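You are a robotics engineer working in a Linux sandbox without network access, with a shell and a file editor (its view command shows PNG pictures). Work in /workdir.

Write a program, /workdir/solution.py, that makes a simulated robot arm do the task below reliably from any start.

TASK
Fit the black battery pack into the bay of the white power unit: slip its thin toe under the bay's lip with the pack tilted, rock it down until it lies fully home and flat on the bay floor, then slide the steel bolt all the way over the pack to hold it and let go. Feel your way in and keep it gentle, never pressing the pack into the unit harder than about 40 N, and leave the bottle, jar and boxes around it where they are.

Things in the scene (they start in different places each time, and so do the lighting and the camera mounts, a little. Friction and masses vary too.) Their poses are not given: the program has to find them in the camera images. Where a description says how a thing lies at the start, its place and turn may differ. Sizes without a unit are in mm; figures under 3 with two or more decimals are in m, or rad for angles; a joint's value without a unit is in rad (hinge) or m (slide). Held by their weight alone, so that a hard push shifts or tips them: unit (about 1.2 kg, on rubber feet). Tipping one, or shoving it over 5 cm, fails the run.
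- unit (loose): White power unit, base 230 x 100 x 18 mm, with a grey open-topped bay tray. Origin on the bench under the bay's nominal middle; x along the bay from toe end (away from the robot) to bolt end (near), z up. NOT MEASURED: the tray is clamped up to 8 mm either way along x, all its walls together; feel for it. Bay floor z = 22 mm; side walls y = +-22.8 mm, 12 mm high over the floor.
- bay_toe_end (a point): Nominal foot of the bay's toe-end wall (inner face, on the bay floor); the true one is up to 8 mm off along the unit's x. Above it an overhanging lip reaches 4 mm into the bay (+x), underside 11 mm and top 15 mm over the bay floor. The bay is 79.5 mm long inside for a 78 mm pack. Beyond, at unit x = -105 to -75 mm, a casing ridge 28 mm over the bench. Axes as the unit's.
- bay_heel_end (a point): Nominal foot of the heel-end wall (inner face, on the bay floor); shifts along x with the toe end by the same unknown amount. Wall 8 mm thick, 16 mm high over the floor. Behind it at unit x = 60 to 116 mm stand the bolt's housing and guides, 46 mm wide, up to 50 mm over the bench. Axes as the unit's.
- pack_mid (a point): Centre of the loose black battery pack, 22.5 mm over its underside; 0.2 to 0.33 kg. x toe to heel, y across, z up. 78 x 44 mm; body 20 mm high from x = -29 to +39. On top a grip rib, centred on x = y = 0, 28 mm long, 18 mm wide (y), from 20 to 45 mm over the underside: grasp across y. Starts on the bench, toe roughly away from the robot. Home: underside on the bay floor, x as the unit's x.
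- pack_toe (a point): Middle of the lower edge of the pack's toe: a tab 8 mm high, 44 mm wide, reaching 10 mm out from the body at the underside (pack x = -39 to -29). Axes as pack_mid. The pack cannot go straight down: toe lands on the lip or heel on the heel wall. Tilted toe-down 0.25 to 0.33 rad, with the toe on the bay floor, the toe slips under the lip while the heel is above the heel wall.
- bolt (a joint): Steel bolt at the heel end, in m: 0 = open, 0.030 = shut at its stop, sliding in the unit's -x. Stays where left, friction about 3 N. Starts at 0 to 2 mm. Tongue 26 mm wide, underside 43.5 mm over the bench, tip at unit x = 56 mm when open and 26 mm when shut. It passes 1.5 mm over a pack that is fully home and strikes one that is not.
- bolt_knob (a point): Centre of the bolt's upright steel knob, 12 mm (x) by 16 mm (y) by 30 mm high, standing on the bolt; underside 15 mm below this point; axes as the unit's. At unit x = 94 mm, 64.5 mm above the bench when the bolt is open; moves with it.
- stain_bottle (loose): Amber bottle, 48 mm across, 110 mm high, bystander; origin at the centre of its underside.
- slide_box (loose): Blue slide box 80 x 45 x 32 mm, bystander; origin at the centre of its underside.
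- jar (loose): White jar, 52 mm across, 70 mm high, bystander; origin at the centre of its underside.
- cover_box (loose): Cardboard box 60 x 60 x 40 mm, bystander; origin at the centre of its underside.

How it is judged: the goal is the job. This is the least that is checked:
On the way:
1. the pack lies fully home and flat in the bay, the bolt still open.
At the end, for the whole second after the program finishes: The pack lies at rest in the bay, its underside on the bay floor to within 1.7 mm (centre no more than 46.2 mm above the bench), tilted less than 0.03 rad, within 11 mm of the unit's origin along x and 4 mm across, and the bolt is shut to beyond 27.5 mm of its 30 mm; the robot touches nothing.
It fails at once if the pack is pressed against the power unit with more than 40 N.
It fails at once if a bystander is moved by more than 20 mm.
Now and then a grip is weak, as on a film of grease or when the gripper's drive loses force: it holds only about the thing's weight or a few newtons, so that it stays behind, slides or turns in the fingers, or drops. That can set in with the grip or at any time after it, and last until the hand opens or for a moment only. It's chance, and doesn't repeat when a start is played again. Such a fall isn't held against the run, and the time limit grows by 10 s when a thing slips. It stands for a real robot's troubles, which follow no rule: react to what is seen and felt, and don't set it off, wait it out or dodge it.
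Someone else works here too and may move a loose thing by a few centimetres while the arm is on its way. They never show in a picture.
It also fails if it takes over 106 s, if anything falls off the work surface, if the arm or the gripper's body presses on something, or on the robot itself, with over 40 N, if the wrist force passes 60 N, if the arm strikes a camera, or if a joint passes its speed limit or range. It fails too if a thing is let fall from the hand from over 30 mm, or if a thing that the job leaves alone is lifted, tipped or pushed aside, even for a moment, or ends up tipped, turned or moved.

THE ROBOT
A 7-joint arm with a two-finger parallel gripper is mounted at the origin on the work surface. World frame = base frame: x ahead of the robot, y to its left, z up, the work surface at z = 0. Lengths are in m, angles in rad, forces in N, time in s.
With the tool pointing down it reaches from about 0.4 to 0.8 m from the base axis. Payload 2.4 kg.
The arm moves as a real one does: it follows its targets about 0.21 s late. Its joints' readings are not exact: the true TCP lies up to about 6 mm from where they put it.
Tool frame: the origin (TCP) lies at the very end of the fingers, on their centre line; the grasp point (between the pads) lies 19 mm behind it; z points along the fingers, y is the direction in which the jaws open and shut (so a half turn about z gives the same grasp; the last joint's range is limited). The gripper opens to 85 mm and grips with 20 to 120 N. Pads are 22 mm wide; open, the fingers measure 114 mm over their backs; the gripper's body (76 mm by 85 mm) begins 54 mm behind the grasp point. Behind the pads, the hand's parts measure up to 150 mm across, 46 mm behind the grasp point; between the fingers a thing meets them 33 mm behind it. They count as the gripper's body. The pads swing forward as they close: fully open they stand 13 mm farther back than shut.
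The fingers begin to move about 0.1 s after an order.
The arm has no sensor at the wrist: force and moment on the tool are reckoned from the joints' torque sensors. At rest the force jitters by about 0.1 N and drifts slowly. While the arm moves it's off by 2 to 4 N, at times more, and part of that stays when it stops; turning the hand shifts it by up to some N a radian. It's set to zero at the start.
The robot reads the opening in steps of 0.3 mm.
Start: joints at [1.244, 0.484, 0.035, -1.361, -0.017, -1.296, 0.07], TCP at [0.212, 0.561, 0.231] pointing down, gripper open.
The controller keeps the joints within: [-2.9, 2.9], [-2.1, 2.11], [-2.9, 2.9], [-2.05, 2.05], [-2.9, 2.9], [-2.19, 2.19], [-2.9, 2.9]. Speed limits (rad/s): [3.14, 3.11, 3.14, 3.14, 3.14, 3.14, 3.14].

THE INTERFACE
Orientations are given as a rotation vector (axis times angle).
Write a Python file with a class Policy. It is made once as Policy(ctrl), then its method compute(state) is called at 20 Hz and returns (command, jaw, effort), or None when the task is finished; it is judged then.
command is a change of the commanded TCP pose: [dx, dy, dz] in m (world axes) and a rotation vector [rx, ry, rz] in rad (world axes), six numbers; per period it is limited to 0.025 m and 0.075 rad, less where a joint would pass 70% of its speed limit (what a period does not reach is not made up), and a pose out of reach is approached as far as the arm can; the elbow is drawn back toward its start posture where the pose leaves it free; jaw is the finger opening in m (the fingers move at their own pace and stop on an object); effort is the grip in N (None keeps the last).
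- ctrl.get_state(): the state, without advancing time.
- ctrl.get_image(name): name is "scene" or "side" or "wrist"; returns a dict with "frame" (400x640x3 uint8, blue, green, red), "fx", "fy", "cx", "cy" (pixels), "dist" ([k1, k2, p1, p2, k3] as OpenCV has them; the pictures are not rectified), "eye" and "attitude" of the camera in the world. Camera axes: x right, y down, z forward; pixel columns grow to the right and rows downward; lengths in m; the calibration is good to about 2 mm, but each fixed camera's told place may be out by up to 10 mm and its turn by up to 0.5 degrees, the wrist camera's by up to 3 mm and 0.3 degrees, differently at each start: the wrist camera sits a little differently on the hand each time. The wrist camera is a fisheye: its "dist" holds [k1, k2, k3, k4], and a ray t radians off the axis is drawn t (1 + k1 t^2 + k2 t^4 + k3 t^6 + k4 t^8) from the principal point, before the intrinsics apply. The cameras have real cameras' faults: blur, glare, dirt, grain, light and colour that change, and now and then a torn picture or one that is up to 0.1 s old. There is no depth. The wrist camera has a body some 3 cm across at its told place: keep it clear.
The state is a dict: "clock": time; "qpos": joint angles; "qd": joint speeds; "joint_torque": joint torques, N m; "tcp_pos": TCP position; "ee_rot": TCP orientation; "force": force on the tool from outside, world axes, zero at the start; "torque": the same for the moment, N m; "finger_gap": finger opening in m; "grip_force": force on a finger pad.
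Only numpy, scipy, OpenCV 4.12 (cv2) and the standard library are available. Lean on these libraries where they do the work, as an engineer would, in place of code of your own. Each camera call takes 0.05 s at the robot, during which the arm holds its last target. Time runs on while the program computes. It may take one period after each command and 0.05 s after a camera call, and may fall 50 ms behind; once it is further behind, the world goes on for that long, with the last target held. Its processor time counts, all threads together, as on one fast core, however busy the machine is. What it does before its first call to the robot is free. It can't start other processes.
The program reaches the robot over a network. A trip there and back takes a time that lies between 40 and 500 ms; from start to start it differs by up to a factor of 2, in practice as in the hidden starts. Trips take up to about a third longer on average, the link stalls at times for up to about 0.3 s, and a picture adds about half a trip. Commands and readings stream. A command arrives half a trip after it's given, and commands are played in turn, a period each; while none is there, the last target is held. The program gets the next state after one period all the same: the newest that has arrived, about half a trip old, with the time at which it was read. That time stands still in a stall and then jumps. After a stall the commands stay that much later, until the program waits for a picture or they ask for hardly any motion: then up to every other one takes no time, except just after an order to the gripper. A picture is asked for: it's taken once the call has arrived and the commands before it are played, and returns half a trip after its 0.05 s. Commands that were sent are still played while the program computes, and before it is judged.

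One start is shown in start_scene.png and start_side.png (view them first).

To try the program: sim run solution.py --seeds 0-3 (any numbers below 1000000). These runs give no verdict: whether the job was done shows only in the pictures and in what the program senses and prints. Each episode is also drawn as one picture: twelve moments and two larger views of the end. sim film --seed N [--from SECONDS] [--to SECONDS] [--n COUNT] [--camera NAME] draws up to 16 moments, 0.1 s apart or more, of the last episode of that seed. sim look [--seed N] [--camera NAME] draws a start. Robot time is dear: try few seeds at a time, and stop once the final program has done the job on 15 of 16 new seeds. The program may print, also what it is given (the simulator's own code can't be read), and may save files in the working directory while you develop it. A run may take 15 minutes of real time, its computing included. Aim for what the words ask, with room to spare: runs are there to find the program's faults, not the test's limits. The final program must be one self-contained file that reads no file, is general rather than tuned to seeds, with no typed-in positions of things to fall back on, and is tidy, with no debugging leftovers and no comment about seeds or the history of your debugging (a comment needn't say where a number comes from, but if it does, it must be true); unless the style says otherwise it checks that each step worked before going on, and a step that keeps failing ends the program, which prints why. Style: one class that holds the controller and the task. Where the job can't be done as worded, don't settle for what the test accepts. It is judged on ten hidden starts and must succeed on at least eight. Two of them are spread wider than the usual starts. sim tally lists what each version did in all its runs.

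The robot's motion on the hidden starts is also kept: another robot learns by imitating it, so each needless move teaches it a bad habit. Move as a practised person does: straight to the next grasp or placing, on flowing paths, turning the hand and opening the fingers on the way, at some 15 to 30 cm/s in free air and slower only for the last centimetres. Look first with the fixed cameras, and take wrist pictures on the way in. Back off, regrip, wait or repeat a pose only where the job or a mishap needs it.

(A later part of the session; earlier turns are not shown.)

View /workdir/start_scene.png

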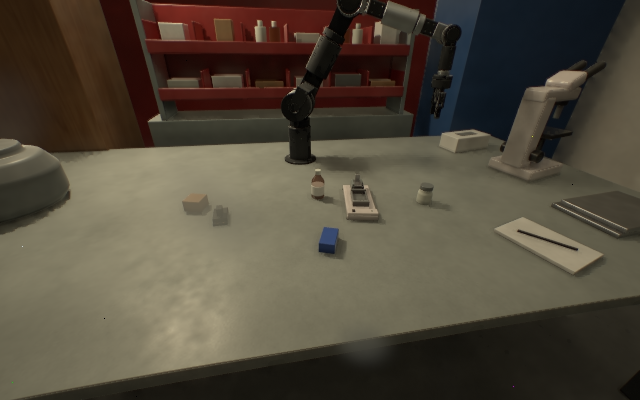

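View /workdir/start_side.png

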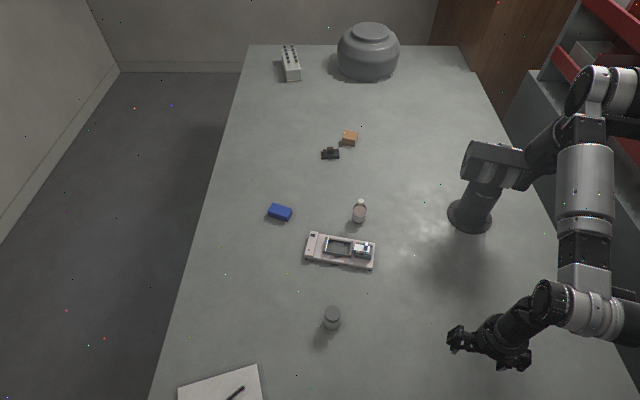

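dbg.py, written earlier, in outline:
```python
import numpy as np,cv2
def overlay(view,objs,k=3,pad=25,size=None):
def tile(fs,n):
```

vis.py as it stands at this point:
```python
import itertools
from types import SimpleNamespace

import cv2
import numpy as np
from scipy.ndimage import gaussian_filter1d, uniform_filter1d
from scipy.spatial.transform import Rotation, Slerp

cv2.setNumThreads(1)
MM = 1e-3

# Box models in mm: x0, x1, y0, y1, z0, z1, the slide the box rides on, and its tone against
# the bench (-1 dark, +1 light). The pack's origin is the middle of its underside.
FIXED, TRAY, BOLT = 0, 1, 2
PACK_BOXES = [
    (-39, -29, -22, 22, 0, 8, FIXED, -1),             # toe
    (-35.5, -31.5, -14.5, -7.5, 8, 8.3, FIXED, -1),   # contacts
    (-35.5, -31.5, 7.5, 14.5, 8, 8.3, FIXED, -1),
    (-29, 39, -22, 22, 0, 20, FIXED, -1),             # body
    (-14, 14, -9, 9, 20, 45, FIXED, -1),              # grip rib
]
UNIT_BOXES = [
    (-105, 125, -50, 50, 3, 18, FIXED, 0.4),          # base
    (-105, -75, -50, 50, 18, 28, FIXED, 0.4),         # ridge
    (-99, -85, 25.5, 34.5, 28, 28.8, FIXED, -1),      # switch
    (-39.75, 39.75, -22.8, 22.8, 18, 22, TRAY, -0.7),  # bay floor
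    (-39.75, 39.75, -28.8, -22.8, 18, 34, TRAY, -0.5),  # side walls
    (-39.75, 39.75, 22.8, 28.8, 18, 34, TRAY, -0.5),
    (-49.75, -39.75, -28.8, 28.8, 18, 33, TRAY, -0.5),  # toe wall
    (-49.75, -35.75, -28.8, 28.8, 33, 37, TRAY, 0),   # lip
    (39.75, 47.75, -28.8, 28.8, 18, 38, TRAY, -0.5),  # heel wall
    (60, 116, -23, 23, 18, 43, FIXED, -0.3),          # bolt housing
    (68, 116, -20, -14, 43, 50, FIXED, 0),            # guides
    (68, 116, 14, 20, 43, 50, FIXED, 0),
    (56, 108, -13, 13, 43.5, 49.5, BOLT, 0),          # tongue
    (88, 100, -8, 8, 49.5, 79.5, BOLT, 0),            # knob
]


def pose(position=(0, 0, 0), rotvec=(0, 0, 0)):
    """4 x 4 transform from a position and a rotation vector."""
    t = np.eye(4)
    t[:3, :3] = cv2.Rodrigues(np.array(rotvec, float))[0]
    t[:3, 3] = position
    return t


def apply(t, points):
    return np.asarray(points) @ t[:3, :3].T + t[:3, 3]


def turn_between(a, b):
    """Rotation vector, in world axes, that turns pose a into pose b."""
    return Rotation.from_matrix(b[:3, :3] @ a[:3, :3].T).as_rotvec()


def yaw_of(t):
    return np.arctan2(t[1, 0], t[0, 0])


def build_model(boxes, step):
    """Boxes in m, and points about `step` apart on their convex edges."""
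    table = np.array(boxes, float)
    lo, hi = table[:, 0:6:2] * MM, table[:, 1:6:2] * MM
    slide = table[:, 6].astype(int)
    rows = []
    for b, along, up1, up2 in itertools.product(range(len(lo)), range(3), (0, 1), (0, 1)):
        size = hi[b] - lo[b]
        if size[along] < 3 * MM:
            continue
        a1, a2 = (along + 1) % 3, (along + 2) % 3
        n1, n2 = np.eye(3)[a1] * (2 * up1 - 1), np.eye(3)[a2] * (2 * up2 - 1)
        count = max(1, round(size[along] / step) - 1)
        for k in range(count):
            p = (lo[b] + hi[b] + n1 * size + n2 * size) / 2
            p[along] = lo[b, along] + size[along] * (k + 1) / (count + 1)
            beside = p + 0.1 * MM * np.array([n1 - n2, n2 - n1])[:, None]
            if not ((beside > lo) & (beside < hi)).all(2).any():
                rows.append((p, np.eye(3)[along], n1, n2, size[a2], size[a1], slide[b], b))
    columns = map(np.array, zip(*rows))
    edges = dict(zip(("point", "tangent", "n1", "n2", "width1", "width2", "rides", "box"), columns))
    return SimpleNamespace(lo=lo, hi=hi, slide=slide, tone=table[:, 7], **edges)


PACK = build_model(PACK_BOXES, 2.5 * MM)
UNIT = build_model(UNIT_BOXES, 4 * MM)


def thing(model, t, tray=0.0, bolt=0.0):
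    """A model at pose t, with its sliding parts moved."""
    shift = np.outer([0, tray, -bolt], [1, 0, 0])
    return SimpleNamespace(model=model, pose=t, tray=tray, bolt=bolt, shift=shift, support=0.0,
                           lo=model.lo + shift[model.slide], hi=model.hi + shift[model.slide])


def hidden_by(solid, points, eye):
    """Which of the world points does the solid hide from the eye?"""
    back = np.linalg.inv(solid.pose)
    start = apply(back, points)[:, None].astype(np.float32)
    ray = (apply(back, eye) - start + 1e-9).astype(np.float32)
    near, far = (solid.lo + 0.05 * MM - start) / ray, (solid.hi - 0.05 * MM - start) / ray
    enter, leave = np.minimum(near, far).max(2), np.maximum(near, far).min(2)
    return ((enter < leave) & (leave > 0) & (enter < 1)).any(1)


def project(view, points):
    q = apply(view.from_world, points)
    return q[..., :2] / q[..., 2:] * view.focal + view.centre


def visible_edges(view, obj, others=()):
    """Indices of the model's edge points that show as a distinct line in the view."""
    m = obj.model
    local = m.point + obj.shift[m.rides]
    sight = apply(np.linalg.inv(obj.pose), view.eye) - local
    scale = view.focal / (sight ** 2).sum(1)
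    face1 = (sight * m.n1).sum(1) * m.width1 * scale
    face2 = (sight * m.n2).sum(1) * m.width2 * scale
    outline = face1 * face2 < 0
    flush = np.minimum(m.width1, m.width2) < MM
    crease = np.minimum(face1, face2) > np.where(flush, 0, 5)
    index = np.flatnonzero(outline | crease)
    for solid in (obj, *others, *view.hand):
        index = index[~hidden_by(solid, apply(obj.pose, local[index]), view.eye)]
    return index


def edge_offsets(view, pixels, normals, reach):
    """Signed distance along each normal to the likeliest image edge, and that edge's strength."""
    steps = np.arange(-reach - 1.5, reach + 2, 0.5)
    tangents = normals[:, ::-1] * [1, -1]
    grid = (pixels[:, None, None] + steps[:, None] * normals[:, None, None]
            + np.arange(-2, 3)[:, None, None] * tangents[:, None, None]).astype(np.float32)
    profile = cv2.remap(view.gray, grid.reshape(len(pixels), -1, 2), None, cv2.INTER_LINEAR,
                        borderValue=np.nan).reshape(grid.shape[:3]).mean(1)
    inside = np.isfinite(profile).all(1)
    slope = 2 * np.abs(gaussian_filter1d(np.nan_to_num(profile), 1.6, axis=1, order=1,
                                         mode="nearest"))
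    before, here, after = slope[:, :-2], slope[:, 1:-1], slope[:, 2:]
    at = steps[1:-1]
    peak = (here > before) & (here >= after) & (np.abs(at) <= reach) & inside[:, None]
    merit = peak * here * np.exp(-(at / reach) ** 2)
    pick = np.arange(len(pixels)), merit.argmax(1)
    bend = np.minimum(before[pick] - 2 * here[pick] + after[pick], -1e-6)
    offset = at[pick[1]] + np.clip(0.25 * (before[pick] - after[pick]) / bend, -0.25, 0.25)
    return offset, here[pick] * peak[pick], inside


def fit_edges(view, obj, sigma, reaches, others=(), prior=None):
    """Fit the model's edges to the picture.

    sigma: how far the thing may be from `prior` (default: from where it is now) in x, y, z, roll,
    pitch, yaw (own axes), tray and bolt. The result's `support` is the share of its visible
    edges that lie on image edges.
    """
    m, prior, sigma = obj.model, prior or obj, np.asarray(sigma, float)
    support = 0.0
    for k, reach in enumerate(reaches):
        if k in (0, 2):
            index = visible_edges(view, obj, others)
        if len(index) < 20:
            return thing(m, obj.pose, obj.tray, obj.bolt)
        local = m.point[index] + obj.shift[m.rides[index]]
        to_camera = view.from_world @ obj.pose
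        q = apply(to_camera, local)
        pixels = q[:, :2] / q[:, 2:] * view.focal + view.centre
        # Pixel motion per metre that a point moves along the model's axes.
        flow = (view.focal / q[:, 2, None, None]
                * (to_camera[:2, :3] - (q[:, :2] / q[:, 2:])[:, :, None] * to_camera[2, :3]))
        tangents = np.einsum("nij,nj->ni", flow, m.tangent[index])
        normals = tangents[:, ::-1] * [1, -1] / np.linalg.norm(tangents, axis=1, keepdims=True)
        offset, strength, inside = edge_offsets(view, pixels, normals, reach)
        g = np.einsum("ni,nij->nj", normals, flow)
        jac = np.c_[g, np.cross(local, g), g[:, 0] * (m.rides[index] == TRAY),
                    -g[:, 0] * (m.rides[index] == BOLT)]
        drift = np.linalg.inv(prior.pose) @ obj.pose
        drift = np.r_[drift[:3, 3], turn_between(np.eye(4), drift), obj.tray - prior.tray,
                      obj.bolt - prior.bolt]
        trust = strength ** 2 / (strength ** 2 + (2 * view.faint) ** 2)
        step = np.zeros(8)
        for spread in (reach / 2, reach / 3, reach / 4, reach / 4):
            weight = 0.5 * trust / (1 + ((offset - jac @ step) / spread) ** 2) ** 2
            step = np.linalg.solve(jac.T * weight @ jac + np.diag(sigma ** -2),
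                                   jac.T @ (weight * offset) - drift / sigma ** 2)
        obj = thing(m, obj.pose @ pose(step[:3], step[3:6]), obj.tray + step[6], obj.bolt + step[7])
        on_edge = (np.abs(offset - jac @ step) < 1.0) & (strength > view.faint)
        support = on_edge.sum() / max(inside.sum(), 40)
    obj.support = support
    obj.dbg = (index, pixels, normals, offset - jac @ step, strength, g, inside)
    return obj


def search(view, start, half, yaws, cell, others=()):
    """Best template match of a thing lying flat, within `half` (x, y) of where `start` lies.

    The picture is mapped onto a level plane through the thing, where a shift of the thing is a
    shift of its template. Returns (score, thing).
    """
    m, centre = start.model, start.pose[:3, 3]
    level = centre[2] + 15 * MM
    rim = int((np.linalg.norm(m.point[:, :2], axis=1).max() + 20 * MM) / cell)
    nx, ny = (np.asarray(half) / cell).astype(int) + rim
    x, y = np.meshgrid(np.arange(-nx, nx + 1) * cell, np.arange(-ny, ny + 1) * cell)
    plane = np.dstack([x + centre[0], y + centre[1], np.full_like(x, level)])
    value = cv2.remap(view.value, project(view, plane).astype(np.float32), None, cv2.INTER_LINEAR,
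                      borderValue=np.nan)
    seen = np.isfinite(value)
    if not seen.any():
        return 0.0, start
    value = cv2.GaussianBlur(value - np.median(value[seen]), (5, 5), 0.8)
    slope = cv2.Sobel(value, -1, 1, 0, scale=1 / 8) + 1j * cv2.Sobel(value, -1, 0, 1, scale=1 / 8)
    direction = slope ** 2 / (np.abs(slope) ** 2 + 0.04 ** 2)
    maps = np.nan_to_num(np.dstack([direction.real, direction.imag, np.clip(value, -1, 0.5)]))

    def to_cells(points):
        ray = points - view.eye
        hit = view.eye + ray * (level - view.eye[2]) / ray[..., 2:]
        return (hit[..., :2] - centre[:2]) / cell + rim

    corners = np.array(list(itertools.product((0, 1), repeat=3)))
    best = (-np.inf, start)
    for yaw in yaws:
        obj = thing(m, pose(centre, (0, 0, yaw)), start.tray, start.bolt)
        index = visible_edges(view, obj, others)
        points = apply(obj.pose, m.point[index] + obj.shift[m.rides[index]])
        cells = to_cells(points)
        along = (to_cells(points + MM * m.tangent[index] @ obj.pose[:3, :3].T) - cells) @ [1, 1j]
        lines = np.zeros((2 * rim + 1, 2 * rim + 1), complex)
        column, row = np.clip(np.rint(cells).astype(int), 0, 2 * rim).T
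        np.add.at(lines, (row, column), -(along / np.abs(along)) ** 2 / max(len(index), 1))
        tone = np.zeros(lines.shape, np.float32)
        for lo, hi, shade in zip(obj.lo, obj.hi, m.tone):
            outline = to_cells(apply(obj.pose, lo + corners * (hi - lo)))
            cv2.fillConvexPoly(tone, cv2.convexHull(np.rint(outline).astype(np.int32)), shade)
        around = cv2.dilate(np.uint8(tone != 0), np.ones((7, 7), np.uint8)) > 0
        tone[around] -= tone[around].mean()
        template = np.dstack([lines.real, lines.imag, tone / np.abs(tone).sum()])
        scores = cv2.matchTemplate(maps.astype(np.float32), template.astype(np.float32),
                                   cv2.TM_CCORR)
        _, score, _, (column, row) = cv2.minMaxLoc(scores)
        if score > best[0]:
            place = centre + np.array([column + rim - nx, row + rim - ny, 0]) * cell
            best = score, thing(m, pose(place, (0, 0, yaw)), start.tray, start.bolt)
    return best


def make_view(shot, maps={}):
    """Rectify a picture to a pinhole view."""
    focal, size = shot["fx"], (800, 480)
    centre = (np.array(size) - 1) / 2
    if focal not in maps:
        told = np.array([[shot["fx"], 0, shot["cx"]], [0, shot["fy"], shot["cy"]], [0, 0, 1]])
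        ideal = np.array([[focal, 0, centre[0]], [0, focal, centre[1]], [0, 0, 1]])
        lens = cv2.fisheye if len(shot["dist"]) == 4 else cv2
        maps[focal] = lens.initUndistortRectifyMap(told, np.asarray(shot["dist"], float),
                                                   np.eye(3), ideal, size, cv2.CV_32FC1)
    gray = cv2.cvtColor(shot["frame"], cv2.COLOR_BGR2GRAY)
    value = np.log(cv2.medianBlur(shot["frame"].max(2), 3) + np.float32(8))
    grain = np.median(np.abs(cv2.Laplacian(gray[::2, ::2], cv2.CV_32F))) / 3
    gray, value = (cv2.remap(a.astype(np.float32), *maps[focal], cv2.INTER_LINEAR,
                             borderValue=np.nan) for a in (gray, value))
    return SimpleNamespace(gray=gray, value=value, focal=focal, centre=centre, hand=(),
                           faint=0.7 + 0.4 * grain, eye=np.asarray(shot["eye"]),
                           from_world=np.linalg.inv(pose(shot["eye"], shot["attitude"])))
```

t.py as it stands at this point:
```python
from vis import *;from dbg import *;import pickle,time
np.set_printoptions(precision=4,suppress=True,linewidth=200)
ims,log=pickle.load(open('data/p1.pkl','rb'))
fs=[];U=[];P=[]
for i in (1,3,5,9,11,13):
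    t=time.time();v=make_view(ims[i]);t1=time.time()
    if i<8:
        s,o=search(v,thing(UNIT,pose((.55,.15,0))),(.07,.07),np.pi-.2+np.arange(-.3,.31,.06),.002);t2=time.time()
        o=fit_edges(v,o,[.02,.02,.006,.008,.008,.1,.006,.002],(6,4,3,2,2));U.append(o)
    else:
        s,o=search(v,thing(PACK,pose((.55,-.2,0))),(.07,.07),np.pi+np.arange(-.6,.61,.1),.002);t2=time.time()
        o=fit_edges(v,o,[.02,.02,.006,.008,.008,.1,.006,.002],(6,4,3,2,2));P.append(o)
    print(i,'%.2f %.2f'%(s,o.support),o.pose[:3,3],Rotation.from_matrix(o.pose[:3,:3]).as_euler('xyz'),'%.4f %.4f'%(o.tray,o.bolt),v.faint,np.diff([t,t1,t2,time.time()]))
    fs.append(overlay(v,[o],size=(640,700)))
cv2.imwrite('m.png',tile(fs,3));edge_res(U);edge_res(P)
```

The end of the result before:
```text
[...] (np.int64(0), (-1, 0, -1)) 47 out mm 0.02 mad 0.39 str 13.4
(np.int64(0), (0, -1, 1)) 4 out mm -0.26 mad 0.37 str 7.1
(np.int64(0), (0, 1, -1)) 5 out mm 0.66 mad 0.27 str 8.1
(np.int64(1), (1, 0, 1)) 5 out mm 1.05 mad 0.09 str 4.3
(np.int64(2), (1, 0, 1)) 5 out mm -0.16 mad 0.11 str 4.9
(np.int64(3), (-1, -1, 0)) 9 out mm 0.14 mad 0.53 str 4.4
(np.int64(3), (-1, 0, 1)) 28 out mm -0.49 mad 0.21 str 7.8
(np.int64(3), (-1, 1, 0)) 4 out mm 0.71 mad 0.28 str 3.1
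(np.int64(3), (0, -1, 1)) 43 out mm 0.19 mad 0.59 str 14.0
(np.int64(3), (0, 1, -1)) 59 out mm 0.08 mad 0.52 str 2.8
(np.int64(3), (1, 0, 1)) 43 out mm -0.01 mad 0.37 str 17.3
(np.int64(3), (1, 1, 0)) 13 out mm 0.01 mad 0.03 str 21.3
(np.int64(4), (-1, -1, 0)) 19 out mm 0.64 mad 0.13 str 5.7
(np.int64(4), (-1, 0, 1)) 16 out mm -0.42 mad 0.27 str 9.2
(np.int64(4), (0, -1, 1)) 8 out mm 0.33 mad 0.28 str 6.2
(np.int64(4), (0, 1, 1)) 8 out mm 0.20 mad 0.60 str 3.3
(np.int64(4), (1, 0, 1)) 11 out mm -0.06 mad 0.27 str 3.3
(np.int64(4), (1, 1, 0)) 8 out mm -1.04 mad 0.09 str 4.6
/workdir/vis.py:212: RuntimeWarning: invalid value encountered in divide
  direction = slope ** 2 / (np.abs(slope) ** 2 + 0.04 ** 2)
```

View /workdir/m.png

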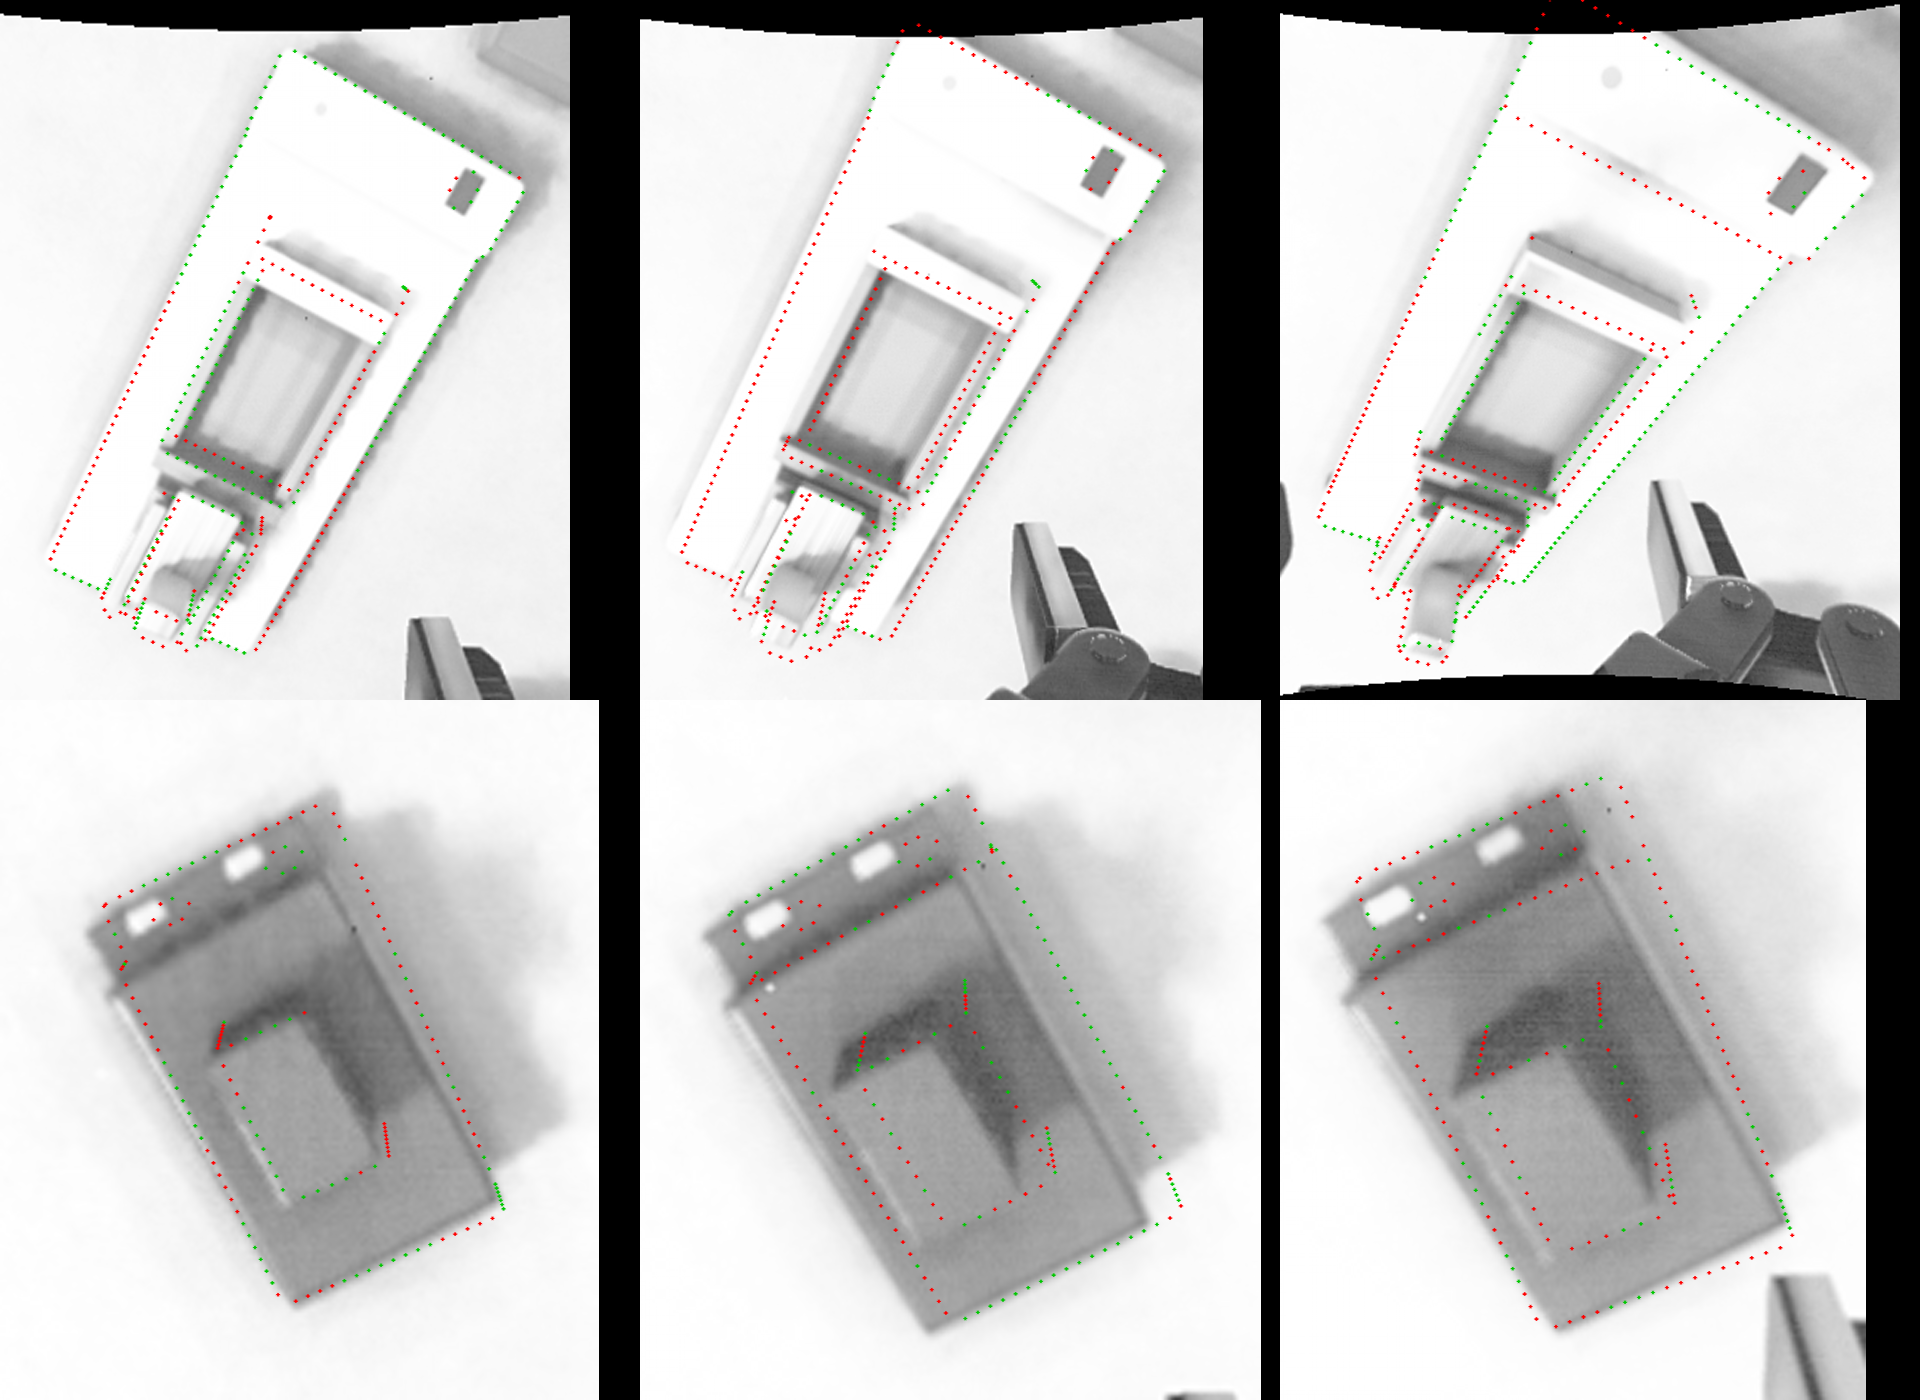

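```bash
cd /workdir; cat > patch.py <<'E'
s=open('vis.py').read()
a=s.index('def edge_offsets');b=s.index('def search')
s=s[:a]+'''def edge_profiles(view, obj, index, reach):
    """Image edge strength across the model's edge points, every half pixel up to +-reach.

    Also gives how far each point moves across its edge per unit of x, y, z, roll, pitch, yaw (own
    axes), tray and bolt. Points outside the picture are left out.
    """
    m = obj.model
    local = m.point[index] + obj.shift[m.rides[index]]
    to_camera = view.from_world @ obj.pose
    q = apply(to_camera, local)
    flat = q[:, :2] / q[:, 2:]
    flow = view.focal / q[:, 2:, None] * (to_camera[:2, :3] - flat[:, :, None] * to_camera[2, :3])
    tangents = np.einsum("nij,nj->ni", flow, m.tangent[index])
    tangents /= np.linalg.norm(tangents, axis=1, keepdims=True)
    normals = tangents[:, ::-1] * [1, -1]
    g = np.einsum("ni,nij->nj", normals, flow)
    jac = np.c_[g, np.cross(local, g), g[:, 0] * (m.rides[index] == TRAY),
                -g[:, 0] * (m.rides[index] == BOLT)]
    pixels = flat * view.focal + view.centre
    across = np.arange(-reach - 2, reach + 2.1, 0.5)[:, None]
    line = np.float32(pixels[:, None] + across * normals[:, None])
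    profile = sum(cv2.remap(view.gray, line + np.float32(k * tangents[:, None]), None,
                            cv2.INTER_LINEAR, borderValue=np.nan) for k in (-1.5, 0, 1.5)) / 3
    inside = np.isfinite(profile[:, len(across) // 2])
    slope = 2 * np.abs(gaussian_filter1d(profile[inside], 1.6, axis=1, order=1, radius=4))
    view.dbg = index[inside], pixels[inside], normals[inside], g[inside]
    return np.nan_to_num(slope[:, 4:-4]), jac[inside]


def stepped(obj, step):
    return thing(obj.model, obj.pose @ pose(step[:3], step[3:6]), obj.tray + step[6],
                 obj.bolt + step[7])


def sweep(view, obj, groups, others=()):
    """Try every offset within each group's spans {parameter: span}; keep the best edge match."""
    for spans in groups:
        index = visible_edges(view, obj, others)
        if len(index) < 20:
            break
        reach = 30
        slope, jac = edge_profiles(view, obj, index, reach)
        if len(jac) < 20:
            break
        basis = np.eye(8)
        sight = apply(np.linalg.inv(obj.pose), view.eye)
        basis[2, :3] = sight / np.linalg.norm(sight)  # height is tried along the line of sight
        basis = basis[list(spans)]
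        rates = np.float32(basis @ jac.T)
        counts = np.ceil(np.abs(rates).max(1) * list(spans.values()) / 1.5).clip(1, 24).astype(int)
        axes = [np.linspace(-span, span, 2 * n + 1) for span, n in zip(spans.values(), counts)]
        trials = np.stack(np.meshgrid(*axes), -1).reshape(-1, len(axes)).astype(np.float32)
        sharp = np.maximum(slope - 0.7 * uniform_filter1d(slope, 15, axis=1), 0)
        merit = uniform_filter1d(sharp / (sharp + 4 * view.faint), 3, axis=1)
        where = np.rint(2 * (trials @ rates + reach)).astype(np.int32).clip(0, 4 * reach)
        scores = merit.take(where + np.arange(len(jac), dtype=np.int32) * merit.shape[1]).sum(1)
        obj = stepped(obj, trials[scores.argmax()] @ basis)
    return obj


def refine(view, obj, sigma, others=(), prior=None):
    """Robust least-squares fit of the model's edges to the nearest image edges.

    sigma: how far each parameter may be from `prior` (default: from its present value). The
    result's `support` is the share of its visible edges that lie on image edges.
    """
    prior, sigma = prior or obj, np.asarray(sigma, float)
    index = visible_edges(view, obj, others)
    if len(index) < 20:
        return stepped(obj, np.zeros(8))
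    for reach in (4, 3, 3, 3):
        slope, jac = edge_profiles(view, obj, index, reach)
        before, here, after = slope[:, :-2], slope[:, 1:-1], slope[:, 2:]
        across = np.arange(-reach + 0.5, reach, 0.5)
        peaks = here * ((here > before) & (here >= after))
        pick = np.arange(len(jac)), (peaks * np.exp(-(across / reach) ** 2)).argmax(1)
        bend = np.minimum(before[pick] - 2 * here[pick] + after[pick], -1e-6)
        offset = across[pick[1]] + np.clip((before[pick] - after[pick]) / bend, -1, 1) / 4
        trust = peaks[pick] ** 2 / (peaks[pick] ** 2 + (3 * view.faint) ** 2)
        drift = np.linalg.inv(prior.pose) @ obj.pose
        drift = np.r_[drift[:3, 3], turn_between(np.eye(4), drift), obj.tray - prior.tray,
                      obj.bolt - prior.bolt]
        step = np.zeros(8)
        for spread in (2, 1.5, 1, 1):
            weight = 0.5 * trust / (1 + ((offset - jac @ step) / spread) ** 2)
            step = np.linalg.solve(jac.T * weight @ jac + np.diag(sigma ** -2),
                                   jac.T @ (weight * offset) - drift / sigma ** 2)
        obj = stepped(obj, step)
    on_edge = (np.abs(offset - jac @ step) < 1.2) & (peaks[pick] > view.faint)
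    obj.support = on_edge.sum() / max(len(jac), 40)
    obj.dbg = (*view.dbg[:3], offset - jac @ step, peaks[pick], view.dbg[3], None)
    return obj


'''+s[b:]
s=s.replace("FIXED, TRAY, BOLT = 0, 1, 2","FIXED, TRAY, BOLT = 0, 1, 2\nX, Y, Z, ROLL, PITCH, YAW, TRAY_X, BOLT_X = range(8)")
s=s.replace("(-49.75, -39.75, -28.8, 28.8, 18, 33, TRAY, -0.5)","(-49.75, -39.75, -28.8, 28.8, 18, 37, TRAY, 0)").replace("(-49.75, -35.75, -28.8, 28.8, 33, 37","(-39.75, -35.75, -28.8, 28.8, 33, 37")
s=s.replace("    direction = slope ** 2","    slope = np.nan_to_num(slope)\n    direction = slope ** 2")
s=s.replace("-35.5, -31.5, -14.5, -7.5","-36, -32, -14.5, -7.5").replace("-35.5, -31.5, 7.5","-36, -32, 7.5")
open('vis.py','w').write(s)
E
python3 patch.py
cat > t.py <<'E'
from vis import *;from dbg import *;import pickle,time
np.set_printoptions(precision=4,suppress=True,linewidth=200,legacy='1.25')
ims,log=pickle.load(open('data/p1.pkl','rb'))
fs=[];U=[];P=[]
for i in (1,3,5,9,11,13):
    t=time.time();v=make_view(ims[i]);t1=time.time()
    if i<8:
        s,o=search(v,thing(UNIT,pose((.55,.15,0))),(.07,.07),np.pi-.2+np.arange(-.3,.31,.06),.002);t2=time.time()
        o=sweep(v,o,[{Y:.004,YAW:.05,Z:.008},{X:.006,TRAY_X:.009},{Y:.001,X:.001,Z:.004}])
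        o=refine(v,o,[.02,.02,.006,.008,.008,.1,.006,.002]);U.append(o)
    else:
        s,o=search(v,thing(PACK,pose((.55,-.2,0))),(.07,.07),np.pi+np.arange(-.6,.61,.1),.002);t2=time.time()
        o=sweep(v,o,[{Y:.006,YAW:.15},{X:.005,Y:.002,Z:.008},{Y:.002,YAW:.04,Z:.004}])
        o=refine(v,o,[.02,.02,.006,.008,.008,.1,.006,.002]);P.append(o)
    print(i,'%.2f %.2f'%(s,o.support),o.pose[:3,3],Rotation.from_matrix(o.pose[:3,:3]).as_euler('xyz'),'%.4f %.4f'%(o.tray,o.bolt),v.faint,np.diff([t,t1,t2,time.time()]))
    fs.append(overlay(v,[o],size=(640,700)))
cv2.imwrite('m.png',tile(fs,3));edge_res(U);edge_res(P)
E
OMP_NUM_THREADS=1 python3 t.py
```

View /workdir/m.png

```text
1 0.48 0.76 [ 0.5736  0.1249 -0.0003] [-0.0113  0.0012  2.8582] 0.0072 0.0005 0.9666667 [0.0207 0.0818 0.0213]
3 0.49 0.74 [ 0.5735  0.1249 -0.0002] [-0.0155 -0.0014  2.8587] 0.0070 -0.0009 0.9666667 [0.0128 0.0715 0.0297]
5 0.49 0.69 [ 0.5736  0.1241 -0.0005] [-0.002  -0.0089  2.8516] 0.0076 0.0016 0.8333333 [0.0109 0.0762 0.0437]
9 0.76 0.83 [ 0.5425 -0.2392 -0.0057] [-0.004  -0.004  -2.8352] 0.0000 0.0000 0.9666667 [0.012  0.0427 0.0106]
11 0.76 0.77 [ 0.5417 -0.2392 -0.0065] [-0.0072 -0.0067 -2.8329] 0.0000 0.0000 0.8333333 [0.0112 0.0404 0.0103]
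13 0.70 0.79 [ 0.5439 -0.2401 -0.0025] [ 0.0078  0.0058 -2.8381] 0.0000 0.0000 0.8333333 [0.0115 0.04   0.0117]
(0, (-1, 0, -1)) 17 out mm -0.01 mad 0.03 str 12.0
(0, (0, -1, -1)) 52 out mm 0.08 mad 0.05 str 7.8
(0, (0, -1, 1)) 98 out mm 0.34 mad 0.16 str 10.2
(0, (0, 1, 1)) 146 out mm 0.12 mad 0.06 str 23.6
(0, (1, 0, 1)) 24 out mm 0.15 mad 0.16 str 4.6
(1, (-1, 0, 1)) 44 out mm 0.00 mad 0.04 str 25.4
(1, (0, -1, 1)) 12 out mm 0.04 mad 0.12 str 11.0
(1, (0, 1, 1)) 21 out mm -0.13 mad 0.06 str 19.1
(1, (1, 0, 1)) 12 out mm -0.08 mad 0.16 str 4.5
(2, (0, -1, 1)) 6 out mm -0.49 mad 0.04 str 29.6
(2, (0, 1, 1)) 5 out mm 0.35 mad 0.38 str 27.6
(4, (0, -1, 1)) 39 out mm -0.98 mad 0.04 str 6.4
(4, (0, 1, 1)) 54 out mm 0.24 mad 0.06 str 24.2
(5, (0, -1, 1)) 32 out mm -0.08 mad 0.06 str 13.4
(5, (0, 1, 1)) 53 out mm -0.95 mad 0.11 str 8.3
(6, (-1, 0, 1)) 13 out mm 0.27 mad 0.08 str 19.7
(6, (-1, 1, 0)) 9 out mm 0.35 mad 0.71 str 3.5
(6, (0, 1, 1)) 4 out mm -0.16 mad 0.13 str 11.1
(7, (1, 0, 1)) 39 out mm 0.39 mad 0.12 str 20.9
(8, (-1, 0, 1)) 39 out mm 0.39 mad 0.10 str 16.5
(8, (1, 0, 1)) 36 out mm -0.06 mad 0.23 str 7.9
(9, (-1, 0, 1)) 12 out mm 0.22 mad 0.86 str 7.3
(9, (-1, 1, 0)) 9 out mm -1.11 mad 0.08 str 14.8
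(9, (0, 1, 1)) 29 out mm -0.33 mad 0.26 str 12.0
(9, (1, -1, 0)) 7 out mm -1.68 mad 0.28 str 3.3
(10, (0, 1, 1)) 30 out mm 0.37 mad 0.30 str 16.1
(11, (0, 1, 1)) 27 out mm -0.18 mad 0.62 str 10.6
(12, (-1, 0, -1)) 15 out mm -0.82 mad 0.11 str 23.3
(12, (-1, 0, 1)) 5 out mm 0.19 mad 0.08 str 16.4
(12, (0, -1, -1)) 26 out mm 0.05 mad 0.08 str 17.9
(12, (0, 1, 1)) 35 out mm 0.02 mad 0.65 str 14.0
(13, (-1, 0, 1)) 6 out mm 1.60 mad 0.14 str 12.2
(13, (-1, 1, 0)) 19 out mm -0.04 mad 0.35 str 7.3
(13, (0, 1, 1)) 6 out mm -0.53 mad 0.19 str 9.1
(13, (1, -1, 0)) 14 out mm -0.80 mad 0.19 str 7.0
(13, (1, 0, 1)) 4 out mm -1.75 mad 0.37 str 4.8
(0, (-1, -1, 0)) 6 out mm 0.40 mad 0.45 str 13.2
(0, (-1, 0, -1)) 46 out mm -0.00 mad 0.61 str 14.0
(0, (0, -1, 1)) 9 out mm -0.93 mad 0.10 str 14.3
(0, (0, 1, -1)) 6 out mm 0.44 mad 0.93 str 3.7
(1, (-1, 0, 1)) 4 out mm -0.62 mad 0.16 str 26.8
(1, (1, 0, 1)) 5 out mm 0.69 mad 0.20 str 5.1
(2, (-1, 0, 1)) 4 out mm -0.64 mad 0.17 str 26.0
(2, (1, 0, 1)) 5 out mm 0.45 mad 0.10 str 4.5
(3, (-1, -1, 0)) 12 out mm 0.41 mad 0.15 str 15.4
(3, (-1, 0, 1)) 31 out mm 0.67 mad 0.31 str 8.6
(3, (-1, 1, 0)) 12 out mm 1.81 mad 0.66 str 7.7
(3, (0, -1, 1)) 78 out mm 0.02 mad 0.13 str 11.5
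(3, (0, 1, -1)) 74 out mm -0.13 mad 0.23 str 7.2
(3, (1, 0, 1)) 51 out mm 0.06 mad 0.07 str 17.3
(3, (1, 1, 0)) 21 out mm 0.25 mad 0.12 str 20.8
(4, (-1, -1, 0)) 25 out mm -0.28 mad 0.12 str 8.9
(4, (-1, 0, 1)) 18 out mm 0.22 mad 0.25 str 9.1
(4, (-1, 1, 0)) 8 out mm 0.42 mad 1.23 str 2.5
(4, (0, -1, 1)) 30 out mm -0.01 mad 0.14 str 6.4
(4, (0, 1, 1)) 20 out mm -0.09 mad 0.17 str 9.5
(4, (1, 0, 1)) 13 out mm -0.22 mad 0.49 str 3.3
(4, (1, 1, 0)) 27 out mm 0.16 mad 0.20 str 7.0
```

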